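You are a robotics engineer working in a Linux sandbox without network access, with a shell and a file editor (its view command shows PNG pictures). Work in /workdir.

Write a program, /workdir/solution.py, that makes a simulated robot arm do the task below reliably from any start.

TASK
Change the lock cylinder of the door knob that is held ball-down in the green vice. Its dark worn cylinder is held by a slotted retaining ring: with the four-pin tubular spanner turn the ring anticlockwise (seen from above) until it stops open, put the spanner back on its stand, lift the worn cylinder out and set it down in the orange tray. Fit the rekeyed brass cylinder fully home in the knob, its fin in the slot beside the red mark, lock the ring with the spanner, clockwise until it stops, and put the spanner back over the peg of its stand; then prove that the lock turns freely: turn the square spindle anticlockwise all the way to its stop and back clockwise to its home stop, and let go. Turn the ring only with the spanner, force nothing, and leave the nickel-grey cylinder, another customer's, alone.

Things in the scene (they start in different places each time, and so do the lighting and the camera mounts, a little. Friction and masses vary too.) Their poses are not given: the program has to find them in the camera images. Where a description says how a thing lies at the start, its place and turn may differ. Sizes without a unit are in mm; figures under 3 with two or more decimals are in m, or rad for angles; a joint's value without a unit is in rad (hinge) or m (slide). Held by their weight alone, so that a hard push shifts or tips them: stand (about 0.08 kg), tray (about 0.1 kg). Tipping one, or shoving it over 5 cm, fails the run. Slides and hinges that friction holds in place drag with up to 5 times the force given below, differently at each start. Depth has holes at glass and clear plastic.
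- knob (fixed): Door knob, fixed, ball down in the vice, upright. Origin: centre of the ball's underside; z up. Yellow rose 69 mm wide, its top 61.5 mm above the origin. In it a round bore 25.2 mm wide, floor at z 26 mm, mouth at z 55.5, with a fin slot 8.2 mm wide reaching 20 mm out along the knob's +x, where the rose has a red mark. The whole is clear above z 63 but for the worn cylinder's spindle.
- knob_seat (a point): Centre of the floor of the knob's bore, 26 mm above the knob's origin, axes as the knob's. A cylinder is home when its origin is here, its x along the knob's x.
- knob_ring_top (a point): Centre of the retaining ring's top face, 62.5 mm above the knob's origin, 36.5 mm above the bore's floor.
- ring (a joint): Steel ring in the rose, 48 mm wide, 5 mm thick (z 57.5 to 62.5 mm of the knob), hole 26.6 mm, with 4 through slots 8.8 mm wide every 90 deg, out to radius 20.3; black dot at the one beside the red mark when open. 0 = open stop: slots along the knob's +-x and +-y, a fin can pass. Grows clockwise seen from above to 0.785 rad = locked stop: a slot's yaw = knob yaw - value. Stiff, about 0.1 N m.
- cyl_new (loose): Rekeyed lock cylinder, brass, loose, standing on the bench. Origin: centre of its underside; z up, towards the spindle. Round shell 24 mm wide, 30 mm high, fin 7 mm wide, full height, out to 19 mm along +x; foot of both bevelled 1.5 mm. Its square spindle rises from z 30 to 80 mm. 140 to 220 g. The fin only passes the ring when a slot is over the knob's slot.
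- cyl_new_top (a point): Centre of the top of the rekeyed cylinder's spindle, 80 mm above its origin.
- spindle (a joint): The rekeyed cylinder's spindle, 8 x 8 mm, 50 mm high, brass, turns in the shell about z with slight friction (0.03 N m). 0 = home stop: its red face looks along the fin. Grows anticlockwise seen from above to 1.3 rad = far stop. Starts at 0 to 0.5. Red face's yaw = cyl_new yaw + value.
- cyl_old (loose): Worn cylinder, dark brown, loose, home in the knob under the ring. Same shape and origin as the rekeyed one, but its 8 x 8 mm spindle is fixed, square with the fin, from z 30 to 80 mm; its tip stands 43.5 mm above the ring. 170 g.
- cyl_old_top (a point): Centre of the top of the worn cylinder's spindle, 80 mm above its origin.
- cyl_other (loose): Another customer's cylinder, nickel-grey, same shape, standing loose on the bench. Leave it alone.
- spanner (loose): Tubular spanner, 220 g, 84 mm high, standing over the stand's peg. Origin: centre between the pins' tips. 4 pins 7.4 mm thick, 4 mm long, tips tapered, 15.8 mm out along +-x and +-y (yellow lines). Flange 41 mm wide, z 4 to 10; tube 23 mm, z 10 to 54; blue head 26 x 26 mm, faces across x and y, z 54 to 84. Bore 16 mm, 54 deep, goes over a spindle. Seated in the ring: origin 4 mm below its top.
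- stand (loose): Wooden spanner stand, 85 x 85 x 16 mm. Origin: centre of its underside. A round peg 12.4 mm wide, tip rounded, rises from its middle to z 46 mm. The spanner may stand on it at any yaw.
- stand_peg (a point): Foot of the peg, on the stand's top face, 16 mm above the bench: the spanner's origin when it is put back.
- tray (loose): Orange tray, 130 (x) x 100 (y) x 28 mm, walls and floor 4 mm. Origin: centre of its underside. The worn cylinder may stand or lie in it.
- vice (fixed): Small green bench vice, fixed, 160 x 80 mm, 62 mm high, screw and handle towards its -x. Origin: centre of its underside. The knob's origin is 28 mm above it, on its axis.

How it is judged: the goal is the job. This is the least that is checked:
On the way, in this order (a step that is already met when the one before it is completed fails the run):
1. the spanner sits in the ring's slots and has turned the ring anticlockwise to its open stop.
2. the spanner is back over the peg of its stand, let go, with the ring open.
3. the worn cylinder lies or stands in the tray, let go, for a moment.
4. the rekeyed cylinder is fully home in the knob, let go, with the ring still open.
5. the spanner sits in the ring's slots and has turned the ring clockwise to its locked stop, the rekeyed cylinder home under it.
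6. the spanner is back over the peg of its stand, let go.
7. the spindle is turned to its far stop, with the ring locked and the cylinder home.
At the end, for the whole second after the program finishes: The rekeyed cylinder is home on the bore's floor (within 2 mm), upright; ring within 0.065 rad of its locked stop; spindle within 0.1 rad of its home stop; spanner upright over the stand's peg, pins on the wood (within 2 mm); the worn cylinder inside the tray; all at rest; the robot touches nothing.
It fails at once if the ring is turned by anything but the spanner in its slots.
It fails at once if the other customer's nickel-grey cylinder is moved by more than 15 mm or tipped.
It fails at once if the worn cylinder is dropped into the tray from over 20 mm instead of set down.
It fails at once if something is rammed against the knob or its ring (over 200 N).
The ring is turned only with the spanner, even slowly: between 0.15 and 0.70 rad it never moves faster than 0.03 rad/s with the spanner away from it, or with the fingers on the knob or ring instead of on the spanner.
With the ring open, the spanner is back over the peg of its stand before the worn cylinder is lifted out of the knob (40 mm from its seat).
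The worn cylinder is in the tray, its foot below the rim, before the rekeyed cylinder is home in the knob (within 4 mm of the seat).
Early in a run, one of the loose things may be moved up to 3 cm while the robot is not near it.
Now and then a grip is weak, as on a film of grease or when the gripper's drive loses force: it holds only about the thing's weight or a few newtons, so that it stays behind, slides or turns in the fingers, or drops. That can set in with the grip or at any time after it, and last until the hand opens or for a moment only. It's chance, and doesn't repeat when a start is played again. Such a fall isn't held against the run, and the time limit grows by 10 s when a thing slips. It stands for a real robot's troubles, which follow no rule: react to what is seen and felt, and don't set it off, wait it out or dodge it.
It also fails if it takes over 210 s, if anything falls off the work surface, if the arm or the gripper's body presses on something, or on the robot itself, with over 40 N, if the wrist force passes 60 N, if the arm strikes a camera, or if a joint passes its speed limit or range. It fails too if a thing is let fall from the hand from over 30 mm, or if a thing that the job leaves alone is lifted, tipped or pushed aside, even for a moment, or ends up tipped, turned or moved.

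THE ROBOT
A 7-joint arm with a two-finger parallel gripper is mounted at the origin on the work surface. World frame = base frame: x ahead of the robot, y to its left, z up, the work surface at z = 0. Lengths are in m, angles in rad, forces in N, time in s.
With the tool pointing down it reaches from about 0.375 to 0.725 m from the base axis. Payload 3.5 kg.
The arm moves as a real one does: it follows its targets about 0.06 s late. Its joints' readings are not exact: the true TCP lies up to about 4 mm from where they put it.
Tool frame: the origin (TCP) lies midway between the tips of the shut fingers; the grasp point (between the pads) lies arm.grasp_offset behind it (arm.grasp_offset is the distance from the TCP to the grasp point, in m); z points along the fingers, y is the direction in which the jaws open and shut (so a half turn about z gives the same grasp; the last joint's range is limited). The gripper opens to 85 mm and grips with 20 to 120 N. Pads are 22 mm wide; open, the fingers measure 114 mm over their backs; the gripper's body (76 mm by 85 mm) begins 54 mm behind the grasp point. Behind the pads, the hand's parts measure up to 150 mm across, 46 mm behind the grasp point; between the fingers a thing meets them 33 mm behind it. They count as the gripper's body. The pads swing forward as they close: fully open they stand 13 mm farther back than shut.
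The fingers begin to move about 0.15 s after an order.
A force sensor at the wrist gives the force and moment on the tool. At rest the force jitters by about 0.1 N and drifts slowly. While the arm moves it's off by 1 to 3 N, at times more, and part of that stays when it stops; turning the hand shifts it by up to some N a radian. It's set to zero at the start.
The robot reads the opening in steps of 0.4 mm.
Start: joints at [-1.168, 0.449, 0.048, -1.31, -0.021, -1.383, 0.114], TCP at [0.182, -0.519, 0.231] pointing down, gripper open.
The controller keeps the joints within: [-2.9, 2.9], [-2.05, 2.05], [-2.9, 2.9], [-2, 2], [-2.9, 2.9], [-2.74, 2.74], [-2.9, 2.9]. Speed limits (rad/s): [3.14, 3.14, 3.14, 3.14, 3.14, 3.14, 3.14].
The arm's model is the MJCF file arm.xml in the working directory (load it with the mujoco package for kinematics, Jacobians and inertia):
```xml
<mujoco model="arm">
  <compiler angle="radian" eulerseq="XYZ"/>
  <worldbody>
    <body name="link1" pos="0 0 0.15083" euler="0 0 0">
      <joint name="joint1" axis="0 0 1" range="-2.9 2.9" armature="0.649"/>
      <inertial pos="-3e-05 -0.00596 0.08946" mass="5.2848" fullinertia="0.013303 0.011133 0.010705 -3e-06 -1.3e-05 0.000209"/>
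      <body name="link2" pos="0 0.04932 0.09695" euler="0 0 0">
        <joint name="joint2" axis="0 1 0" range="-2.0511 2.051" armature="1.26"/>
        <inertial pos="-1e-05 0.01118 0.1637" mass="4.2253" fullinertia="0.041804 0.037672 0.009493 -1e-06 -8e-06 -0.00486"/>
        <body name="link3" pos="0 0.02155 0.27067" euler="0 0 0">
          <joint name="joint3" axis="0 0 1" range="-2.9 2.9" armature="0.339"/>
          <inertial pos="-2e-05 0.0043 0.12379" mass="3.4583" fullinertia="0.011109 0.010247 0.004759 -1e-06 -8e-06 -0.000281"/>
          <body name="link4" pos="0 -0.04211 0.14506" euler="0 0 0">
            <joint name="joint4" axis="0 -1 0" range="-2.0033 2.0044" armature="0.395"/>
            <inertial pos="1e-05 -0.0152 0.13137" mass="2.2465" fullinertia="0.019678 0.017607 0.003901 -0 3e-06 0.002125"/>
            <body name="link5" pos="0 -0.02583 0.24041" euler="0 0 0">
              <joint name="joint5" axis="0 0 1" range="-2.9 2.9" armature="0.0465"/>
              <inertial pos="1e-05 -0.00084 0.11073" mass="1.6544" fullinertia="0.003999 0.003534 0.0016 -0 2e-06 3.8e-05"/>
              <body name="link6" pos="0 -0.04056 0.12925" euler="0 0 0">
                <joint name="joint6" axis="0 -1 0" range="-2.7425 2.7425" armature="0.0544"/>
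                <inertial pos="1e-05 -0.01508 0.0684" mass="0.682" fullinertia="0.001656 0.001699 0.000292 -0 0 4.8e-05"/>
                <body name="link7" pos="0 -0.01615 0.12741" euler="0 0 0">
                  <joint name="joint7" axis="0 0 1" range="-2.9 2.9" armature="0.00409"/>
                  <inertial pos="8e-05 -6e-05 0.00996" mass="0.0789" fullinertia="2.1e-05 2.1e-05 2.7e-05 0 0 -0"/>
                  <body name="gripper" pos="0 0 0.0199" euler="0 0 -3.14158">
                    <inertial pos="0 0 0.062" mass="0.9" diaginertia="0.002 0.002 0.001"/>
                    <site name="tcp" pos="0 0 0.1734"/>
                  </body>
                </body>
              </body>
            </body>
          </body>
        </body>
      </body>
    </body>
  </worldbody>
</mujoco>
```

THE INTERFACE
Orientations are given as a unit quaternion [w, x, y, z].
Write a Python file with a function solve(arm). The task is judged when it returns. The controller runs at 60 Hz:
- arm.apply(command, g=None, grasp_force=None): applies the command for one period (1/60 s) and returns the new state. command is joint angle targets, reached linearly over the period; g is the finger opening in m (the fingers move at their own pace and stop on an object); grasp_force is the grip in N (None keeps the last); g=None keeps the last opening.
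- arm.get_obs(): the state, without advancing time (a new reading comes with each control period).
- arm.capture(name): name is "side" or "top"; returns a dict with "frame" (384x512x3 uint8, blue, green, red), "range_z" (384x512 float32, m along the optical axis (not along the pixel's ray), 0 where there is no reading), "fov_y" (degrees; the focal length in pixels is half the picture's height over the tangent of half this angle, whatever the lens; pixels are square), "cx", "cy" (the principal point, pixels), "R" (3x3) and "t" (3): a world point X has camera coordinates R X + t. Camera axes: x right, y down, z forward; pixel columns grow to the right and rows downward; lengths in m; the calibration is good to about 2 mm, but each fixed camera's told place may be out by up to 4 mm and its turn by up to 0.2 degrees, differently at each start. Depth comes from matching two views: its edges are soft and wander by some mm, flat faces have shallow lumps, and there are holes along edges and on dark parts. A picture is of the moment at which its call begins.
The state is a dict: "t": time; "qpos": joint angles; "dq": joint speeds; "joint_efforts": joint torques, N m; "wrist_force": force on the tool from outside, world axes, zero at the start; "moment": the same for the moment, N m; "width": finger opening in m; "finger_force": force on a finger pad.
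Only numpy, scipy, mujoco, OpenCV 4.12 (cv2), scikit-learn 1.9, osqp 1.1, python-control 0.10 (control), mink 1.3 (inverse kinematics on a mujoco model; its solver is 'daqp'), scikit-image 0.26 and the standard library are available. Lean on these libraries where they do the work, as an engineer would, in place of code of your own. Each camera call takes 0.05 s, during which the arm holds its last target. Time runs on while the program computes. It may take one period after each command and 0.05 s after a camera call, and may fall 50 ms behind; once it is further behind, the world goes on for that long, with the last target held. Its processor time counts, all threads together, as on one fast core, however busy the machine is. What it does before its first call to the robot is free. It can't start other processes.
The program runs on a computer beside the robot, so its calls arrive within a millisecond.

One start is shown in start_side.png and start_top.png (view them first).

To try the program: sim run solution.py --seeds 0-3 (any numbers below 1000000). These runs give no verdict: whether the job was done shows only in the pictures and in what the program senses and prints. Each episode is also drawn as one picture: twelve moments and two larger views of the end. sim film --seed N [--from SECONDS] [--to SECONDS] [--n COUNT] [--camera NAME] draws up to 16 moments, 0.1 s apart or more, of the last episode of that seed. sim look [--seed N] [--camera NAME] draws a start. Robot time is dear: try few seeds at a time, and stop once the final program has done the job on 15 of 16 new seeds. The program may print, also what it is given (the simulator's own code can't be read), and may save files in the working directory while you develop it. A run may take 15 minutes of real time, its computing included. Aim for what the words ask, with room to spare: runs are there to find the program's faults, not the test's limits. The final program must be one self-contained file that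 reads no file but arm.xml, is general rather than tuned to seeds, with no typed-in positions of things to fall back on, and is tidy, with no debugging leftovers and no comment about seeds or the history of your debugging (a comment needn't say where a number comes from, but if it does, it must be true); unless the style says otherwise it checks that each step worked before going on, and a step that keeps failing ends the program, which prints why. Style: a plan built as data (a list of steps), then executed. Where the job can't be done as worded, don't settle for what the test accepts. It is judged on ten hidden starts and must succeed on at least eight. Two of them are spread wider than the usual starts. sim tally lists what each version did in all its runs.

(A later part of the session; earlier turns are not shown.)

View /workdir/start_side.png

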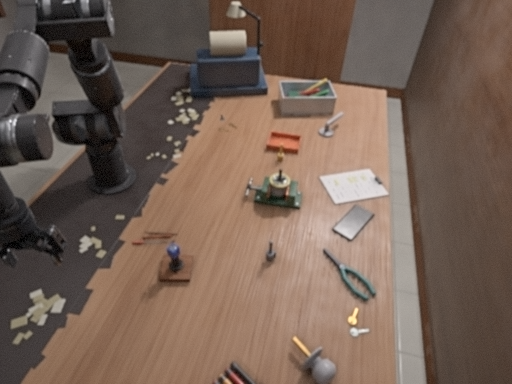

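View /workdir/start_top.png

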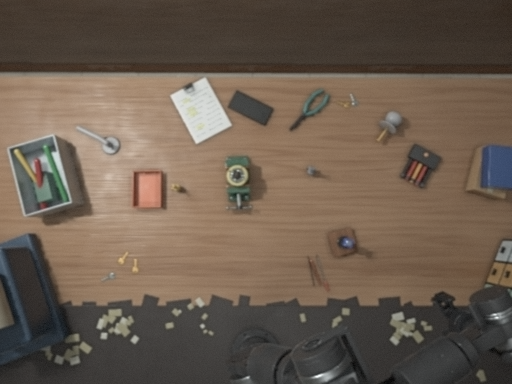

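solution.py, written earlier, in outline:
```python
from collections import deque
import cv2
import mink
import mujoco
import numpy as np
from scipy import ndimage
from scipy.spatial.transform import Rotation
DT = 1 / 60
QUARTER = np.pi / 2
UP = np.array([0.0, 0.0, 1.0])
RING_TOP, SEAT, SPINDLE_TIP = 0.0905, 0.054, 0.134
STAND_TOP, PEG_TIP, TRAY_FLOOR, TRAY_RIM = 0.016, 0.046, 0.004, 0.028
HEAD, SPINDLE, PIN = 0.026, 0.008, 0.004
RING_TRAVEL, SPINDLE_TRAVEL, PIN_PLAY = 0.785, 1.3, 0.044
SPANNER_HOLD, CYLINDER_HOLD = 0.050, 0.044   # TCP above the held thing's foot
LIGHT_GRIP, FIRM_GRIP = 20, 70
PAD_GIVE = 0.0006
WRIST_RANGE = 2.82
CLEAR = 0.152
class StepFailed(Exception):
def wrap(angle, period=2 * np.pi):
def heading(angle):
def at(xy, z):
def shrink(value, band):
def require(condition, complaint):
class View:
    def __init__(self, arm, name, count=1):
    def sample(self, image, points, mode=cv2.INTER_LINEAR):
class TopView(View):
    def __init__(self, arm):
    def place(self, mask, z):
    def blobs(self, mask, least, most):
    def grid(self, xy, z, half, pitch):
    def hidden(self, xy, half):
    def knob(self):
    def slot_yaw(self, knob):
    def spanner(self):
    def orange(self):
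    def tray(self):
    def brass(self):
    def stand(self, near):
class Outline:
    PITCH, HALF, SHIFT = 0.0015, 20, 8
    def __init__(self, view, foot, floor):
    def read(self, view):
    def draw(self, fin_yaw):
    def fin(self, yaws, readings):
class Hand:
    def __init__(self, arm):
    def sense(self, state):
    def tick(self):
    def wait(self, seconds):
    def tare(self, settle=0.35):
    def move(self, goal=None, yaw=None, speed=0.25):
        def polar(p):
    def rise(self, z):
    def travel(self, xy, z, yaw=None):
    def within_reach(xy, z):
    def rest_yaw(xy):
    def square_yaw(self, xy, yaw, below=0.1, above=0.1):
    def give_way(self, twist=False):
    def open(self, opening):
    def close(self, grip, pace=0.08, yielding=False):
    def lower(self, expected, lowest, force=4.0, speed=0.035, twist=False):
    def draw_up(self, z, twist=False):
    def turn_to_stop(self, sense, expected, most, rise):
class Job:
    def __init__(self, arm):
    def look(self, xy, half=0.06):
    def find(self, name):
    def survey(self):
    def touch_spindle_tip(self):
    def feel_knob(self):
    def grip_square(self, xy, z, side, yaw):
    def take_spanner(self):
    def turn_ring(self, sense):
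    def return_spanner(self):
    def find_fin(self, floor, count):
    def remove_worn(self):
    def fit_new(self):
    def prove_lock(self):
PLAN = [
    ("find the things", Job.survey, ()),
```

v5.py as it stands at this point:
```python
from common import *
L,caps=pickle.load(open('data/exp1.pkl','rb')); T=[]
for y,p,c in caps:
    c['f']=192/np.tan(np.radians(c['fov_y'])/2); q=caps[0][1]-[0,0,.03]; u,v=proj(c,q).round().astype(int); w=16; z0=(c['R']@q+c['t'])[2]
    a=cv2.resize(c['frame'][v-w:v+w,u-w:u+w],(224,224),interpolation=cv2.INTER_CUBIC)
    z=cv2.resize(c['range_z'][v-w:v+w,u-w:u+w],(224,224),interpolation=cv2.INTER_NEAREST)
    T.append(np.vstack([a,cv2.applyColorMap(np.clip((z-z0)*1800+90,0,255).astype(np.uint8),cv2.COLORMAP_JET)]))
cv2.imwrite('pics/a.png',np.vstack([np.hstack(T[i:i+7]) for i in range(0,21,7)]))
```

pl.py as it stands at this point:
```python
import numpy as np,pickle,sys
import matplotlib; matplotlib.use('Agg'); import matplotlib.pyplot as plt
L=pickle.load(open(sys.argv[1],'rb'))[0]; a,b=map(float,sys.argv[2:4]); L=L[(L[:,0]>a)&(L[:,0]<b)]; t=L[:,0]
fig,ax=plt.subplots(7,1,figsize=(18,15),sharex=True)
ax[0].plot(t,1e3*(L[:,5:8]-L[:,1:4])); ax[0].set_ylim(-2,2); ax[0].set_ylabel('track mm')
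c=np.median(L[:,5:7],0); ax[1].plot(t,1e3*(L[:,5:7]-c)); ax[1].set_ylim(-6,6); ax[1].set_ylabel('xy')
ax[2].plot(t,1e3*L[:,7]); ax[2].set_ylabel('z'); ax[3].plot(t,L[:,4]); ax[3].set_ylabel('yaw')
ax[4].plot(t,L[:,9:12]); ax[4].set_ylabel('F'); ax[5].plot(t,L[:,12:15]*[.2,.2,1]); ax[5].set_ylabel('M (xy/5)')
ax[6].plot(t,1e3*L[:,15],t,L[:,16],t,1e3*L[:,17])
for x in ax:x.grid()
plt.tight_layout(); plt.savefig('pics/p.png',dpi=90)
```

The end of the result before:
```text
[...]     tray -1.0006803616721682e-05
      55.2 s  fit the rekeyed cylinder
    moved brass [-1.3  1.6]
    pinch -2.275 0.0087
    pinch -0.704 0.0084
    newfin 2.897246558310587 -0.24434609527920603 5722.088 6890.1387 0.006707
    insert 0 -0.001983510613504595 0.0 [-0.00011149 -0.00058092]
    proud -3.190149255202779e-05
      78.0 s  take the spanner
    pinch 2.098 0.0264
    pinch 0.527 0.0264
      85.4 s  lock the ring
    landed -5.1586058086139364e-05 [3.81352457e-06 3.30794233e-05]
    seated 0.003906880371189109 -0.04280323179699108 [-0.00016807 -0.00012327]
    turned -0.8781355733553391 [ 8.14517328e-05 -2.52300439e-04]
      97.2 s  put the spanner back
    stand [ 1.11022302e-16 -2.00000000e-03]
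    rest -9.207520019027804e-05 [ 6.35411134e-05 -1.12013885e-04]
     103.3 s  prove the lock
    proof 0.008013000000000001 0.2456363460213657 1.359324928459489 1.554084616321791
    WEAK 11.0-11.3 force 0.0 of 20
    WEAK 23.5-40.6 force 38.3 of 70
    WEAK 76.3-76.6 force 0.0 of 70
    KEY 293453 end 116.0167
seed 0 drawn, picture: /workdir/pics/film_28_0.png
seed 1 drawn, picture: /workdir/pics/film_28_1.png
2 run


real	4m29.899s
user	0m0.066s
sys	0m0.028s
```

```bash
cd /workdir; sed -i "s/c=np.median(L\[:,5:7\],0)/c=L[np.argmin(abs(t-float(sys.argv[4]))),5:7] if len(sys.argv)>4 else np.median(L[:,5:7],0)/" pl.py; python3 pl.py data/run1.pkl 22 56 30; cp pics/p.png pics/p1.png; python3 pl.py data/run1.pkl 68 117 74; python3 - <<'E'
import pickle,cv2,numpy as np
L,C=pickle.load(open('data/run0.pkl','rb')); T=[]
for c in (C[0],C[-1]):
    f=c[2]['frame']; T.append(np.hstack([f,cv2.applyColorMap(np.clip((f[...,2]/(f[...,1]+.1)-1)*300,0,255).astype(np.uint8),cv2.COLORMAP_JET)]))
cv2.imwrite('pics/a.png',np.vstack(T))
E
```

View /workdir/pics/p1.png

View /workdir/pics/p.png

View /workdir/pics/a.png

View /workdir/pics/film_28_1.png

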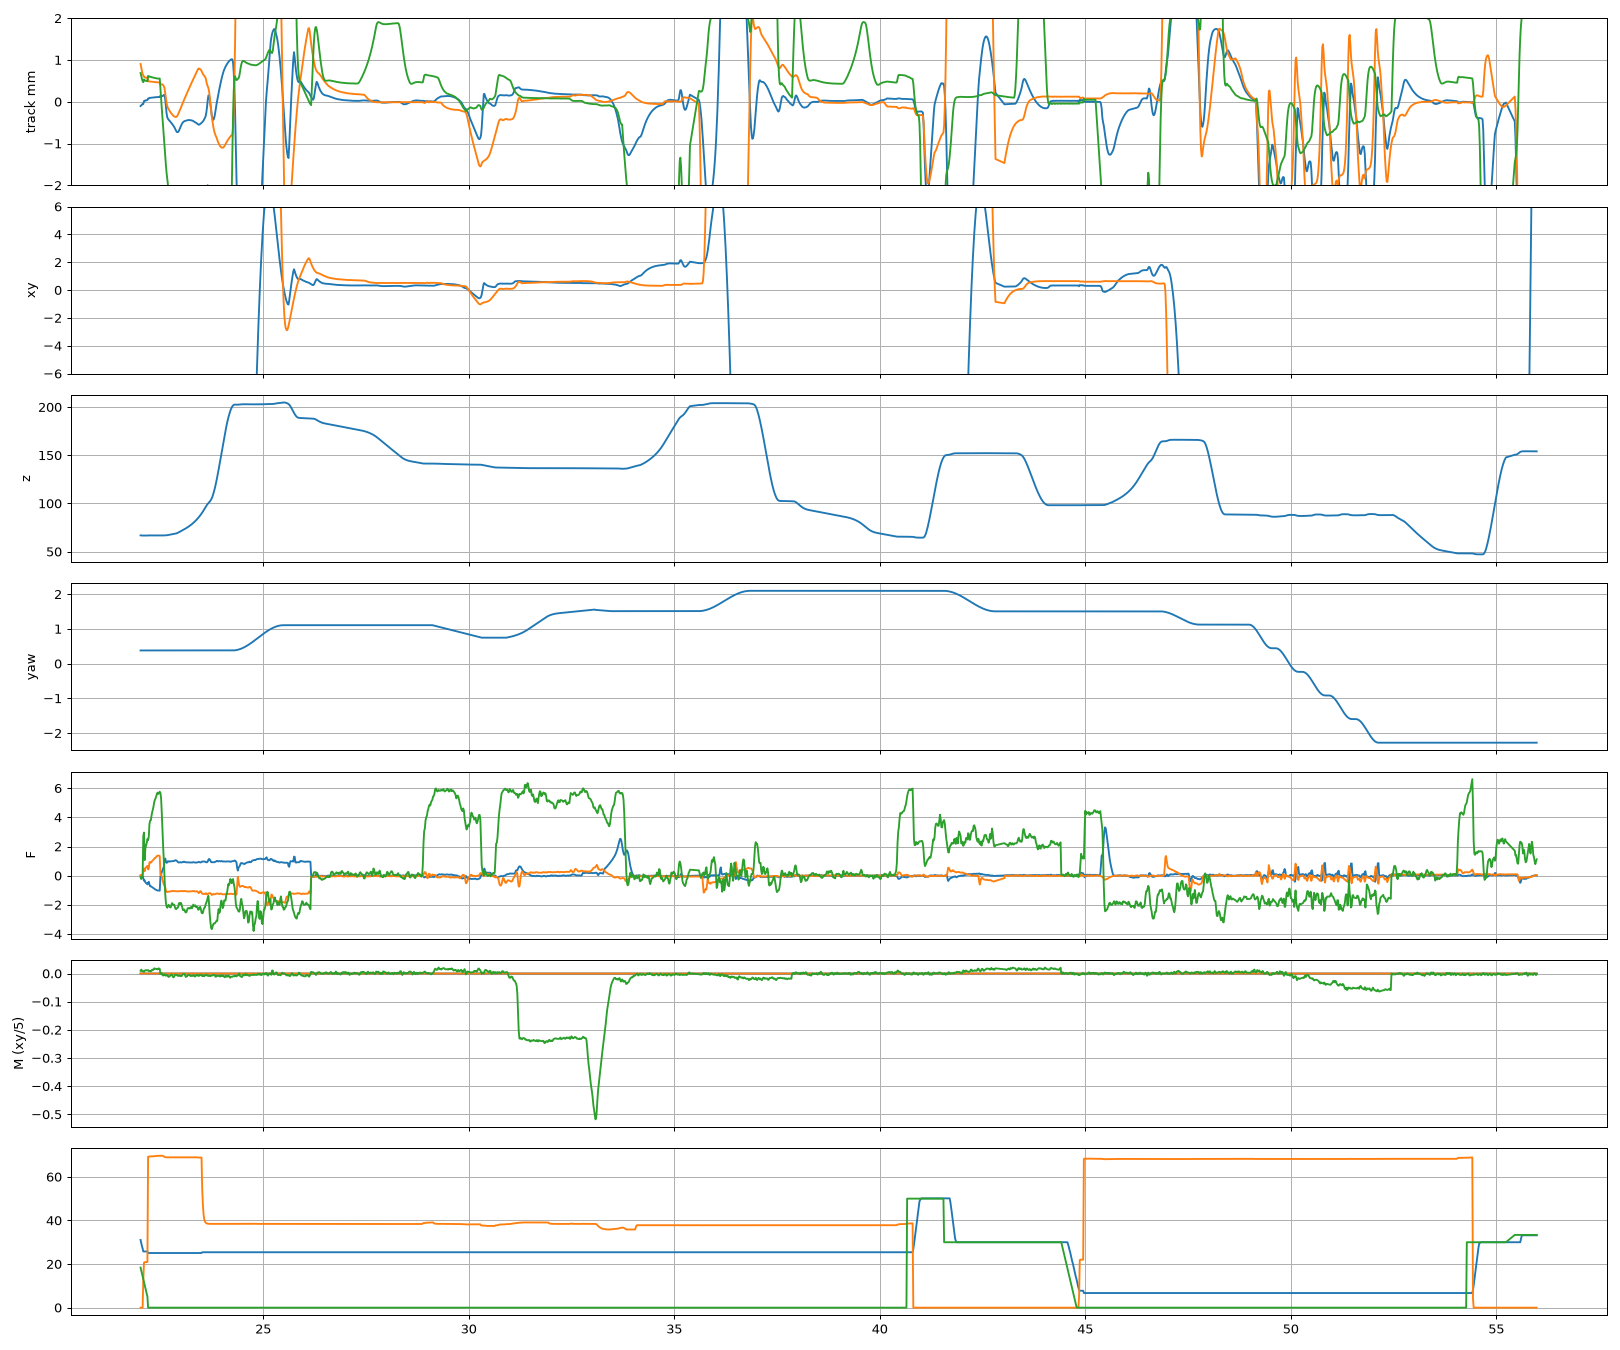

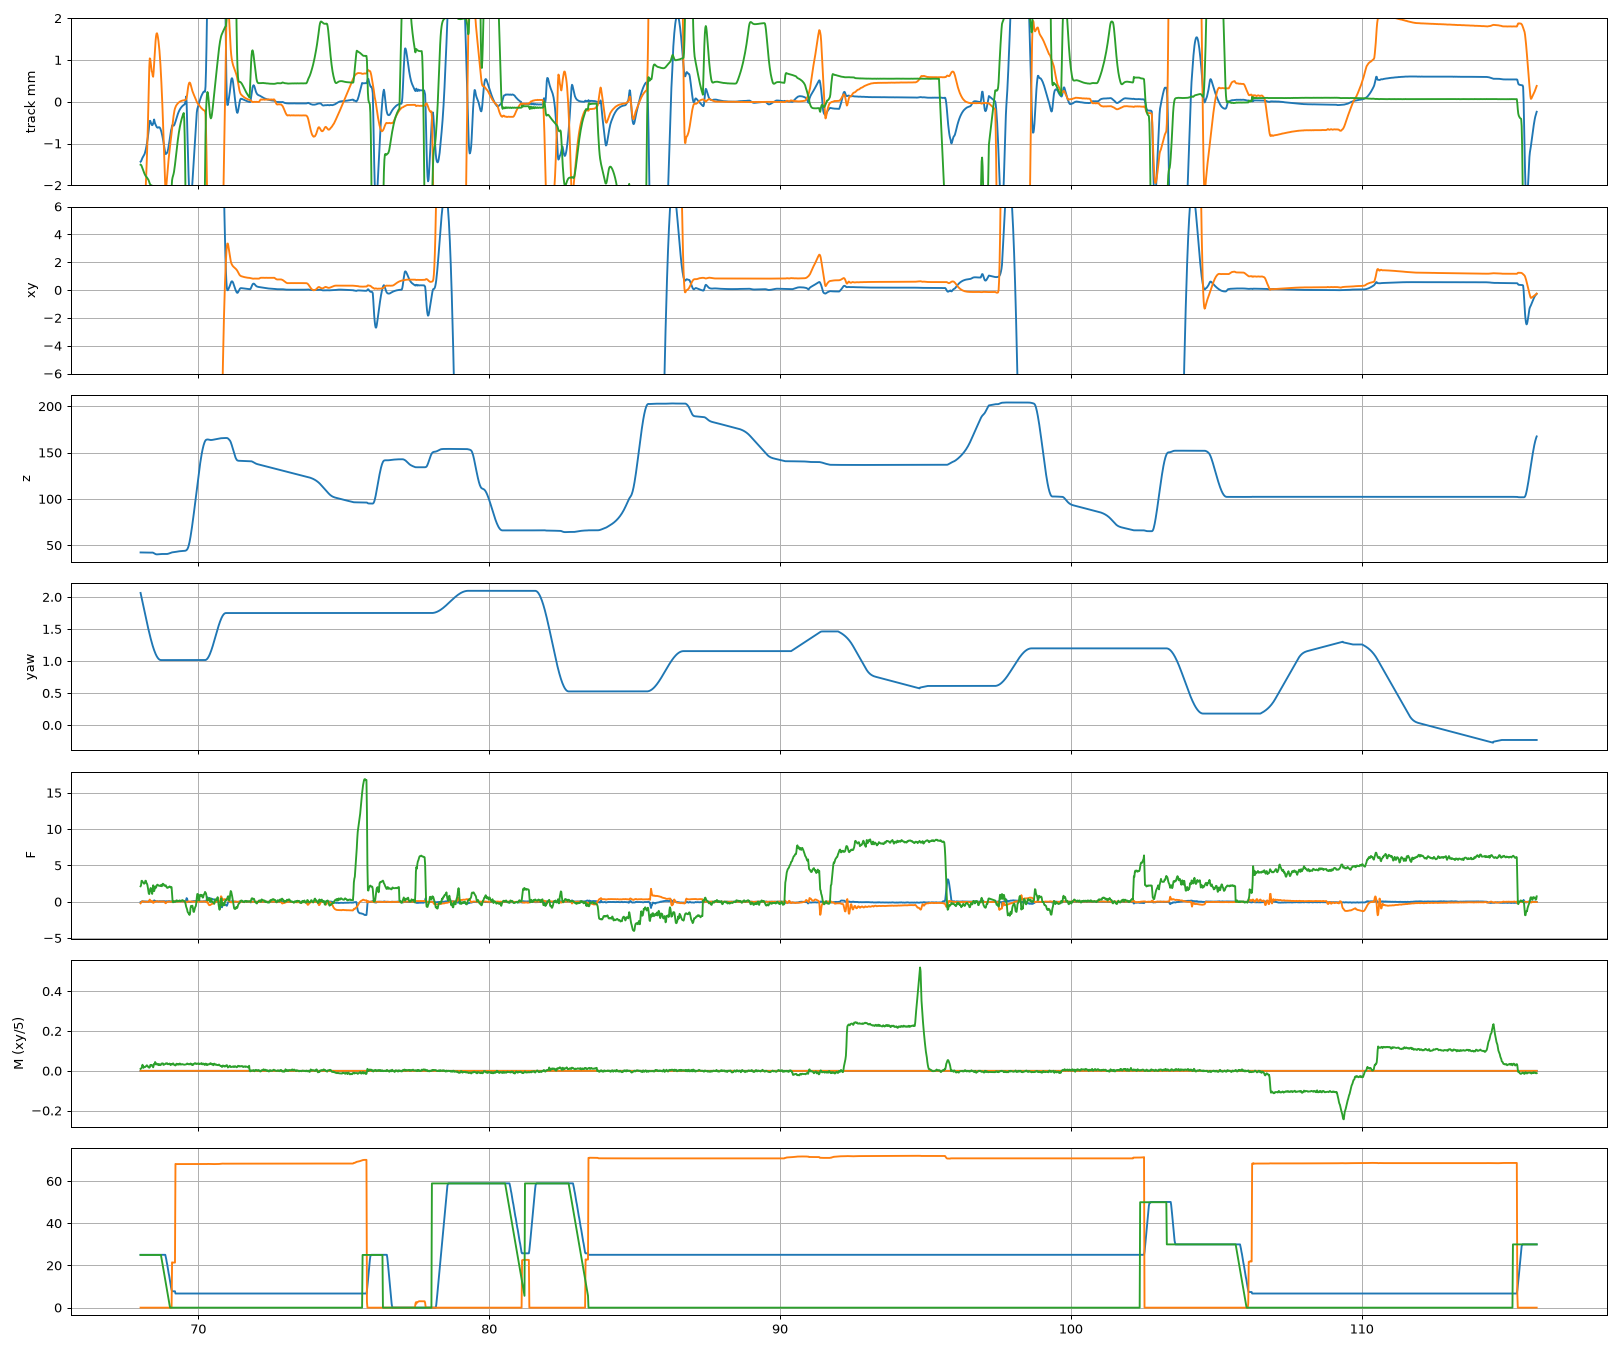

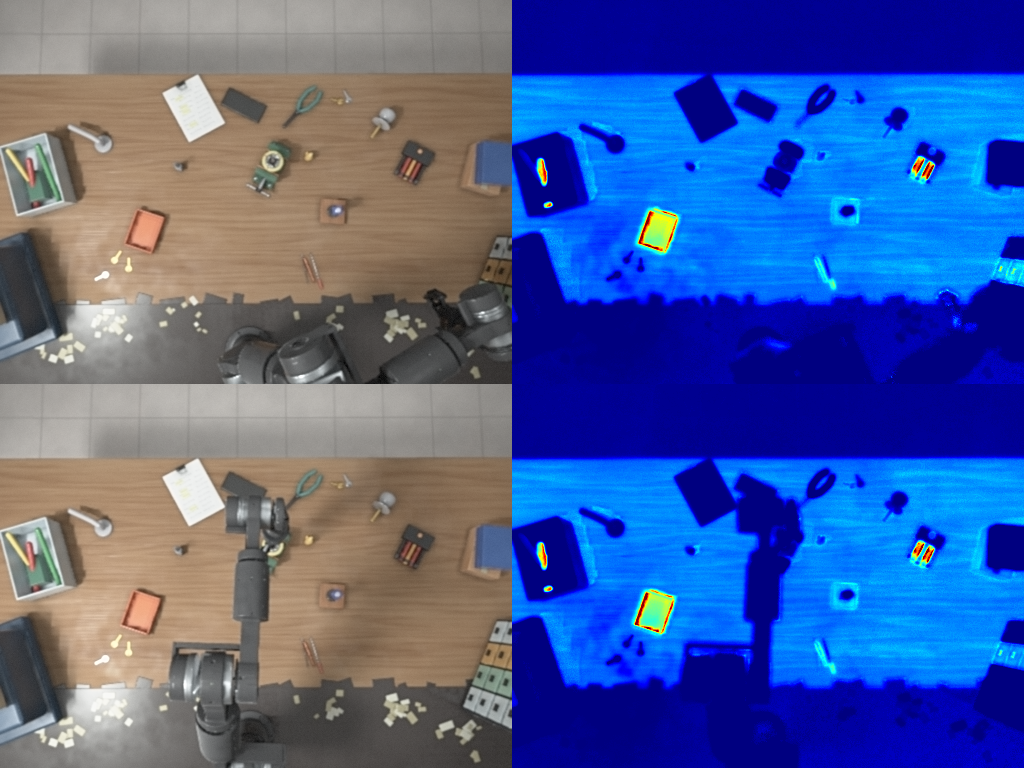

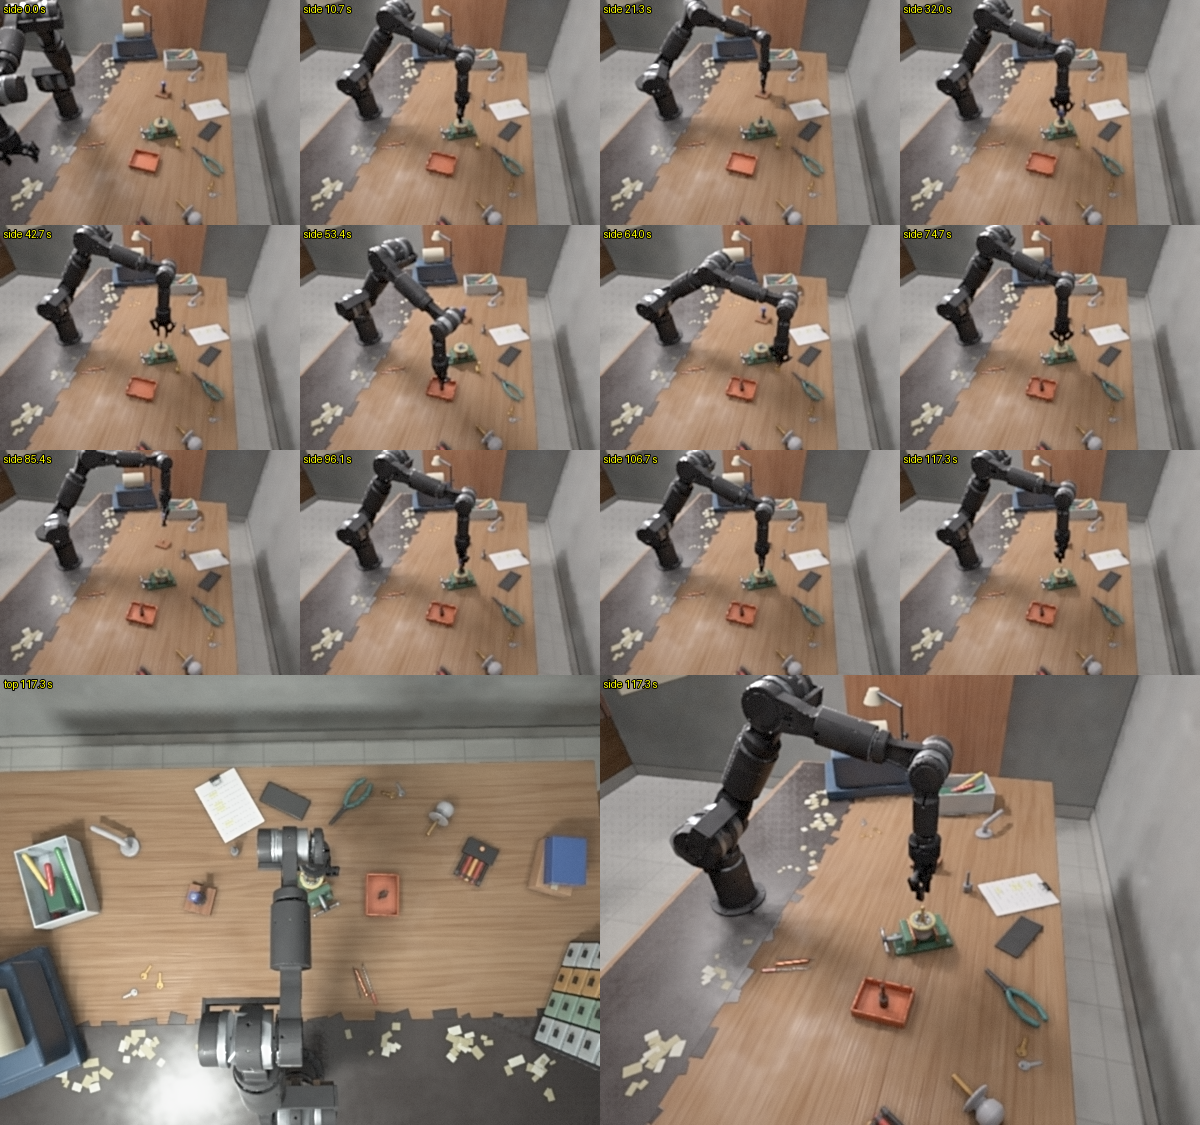

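```bash
cd /workdir; cat > t2.py <<'E'
import pickle,numpy as np,time
from solution import *
import matplotlib; matplotlib.use('Agg'); import matplotlib.pyplot as plt
L,C=pickle.load(open('data/run1.pkl','rb'))
class A:
    q=np.array([-1.169,.451,.05,-1.31,-.0175,-1.383,.114])
    def get_obs(s): return dict(t=0,qpos=s.q,width=.08,wrist_force=np.zeros(3),moment=np.zeros(3),finger_force=0)
    def apply(s,q,g,f): s.q=q.copy(); return s.get_obs()
a=A(); h=Hand(a); E=[];Q=[]; t=time.process_time()
for r in L: h.goal=r[1:4]; h.yaw=r[4]; h.tick(); E.append(h.position-h.goal); Q.append(a.q)
print((time.process_time()-t)/len(L), abs(np.array(E)).max()); Q=np.array(Q)
fig,ax=plt.subplots(5,3,figsize=(20,14))
for j,(a,b) in enumerate([(28,35),(47.5,55),(71.5,77)]):
    m=(L[:,0]>a)&(L[:,0]<b); K=L[m]; t=K[:,0]
    for i in range(3):
        c=np.median(K[:,1+i]) if (i,j)!=(2,2) else .098; ax[i,j].plot(t,1e3*(K[:,1+i]-c),t,1e3*(K[:,5+i]-c)); ax[i,j].set_ylim(-6,6)
    ax[3,j].plot(t,K[:,9:12]); ax[4,j].plot(t,1e3*(Q[m]-np.median(Q[m],0))[:,[0,2,4]])
plt.tight_layout(); plt.savefig('pics/p.png',dpi=80)
E
python3 t2.py
```

View /workdir/pics/p.png

```text
0.0004927676641769185 1.8984106553154856e-05
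```

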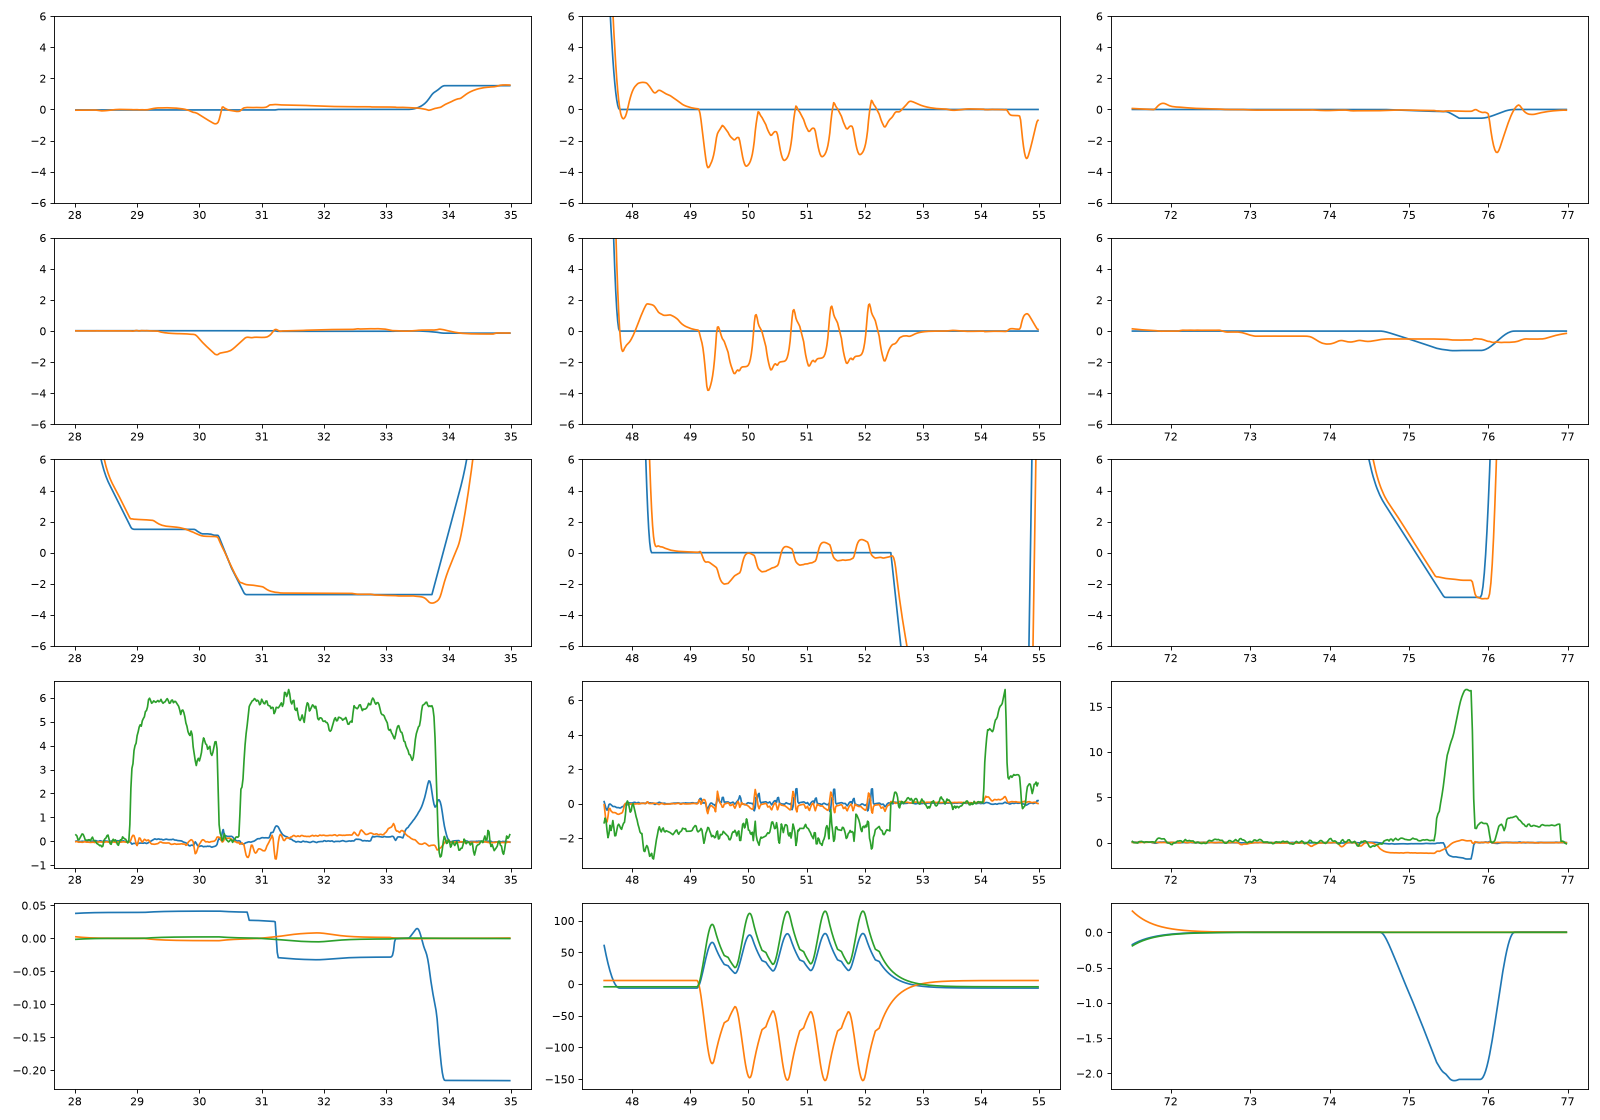

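```bash
cd /workdir; cat > rep.py <<'E'
import pickle,numpy as np,cv2
import solution as S
class A:
    def __init__(s,c): s.c=list(c)
    def capture(s,n): return s.c.pop(0)
def tops(seed):
    L,C=pickle.load(open(f'data/run{seed}.pkl','rb')); T=[c for c in C if c[0]=='top']
    return [(0 if T[i][1] is None else T[i][1][0],S.TopView(A(c[2] for c in T[i:i+4]))) for i in range(0,len(T),4)]
E
cat > t3.py <<'E'
from rep import *
V=tops(1); k=V[0][1].knob(); T=[]
for t,v in V:
    g=v.grid(k,.09,.04,.0004); print(t,v.hidden(k,.03))
    T.append(np.vstack([v.sample(v.colour,g,cv2.INTER_CUBIC).clip(0,255).astype(np.uint8),cv2.applyColorMap(np.clip((v.sample(v.height,g)-.06)*7000,0,255).astype(np.uint8),cv2.COLORMAP_JET)]))
cv2.imwrite('pics/a.png',np.hstack(T))
E
python3 t3.py
```

View /workdir/pics/a.png

```text
0 False
12.7 True
35.3833 True
42.8167 True
55.2333 False
97.1833 True
```

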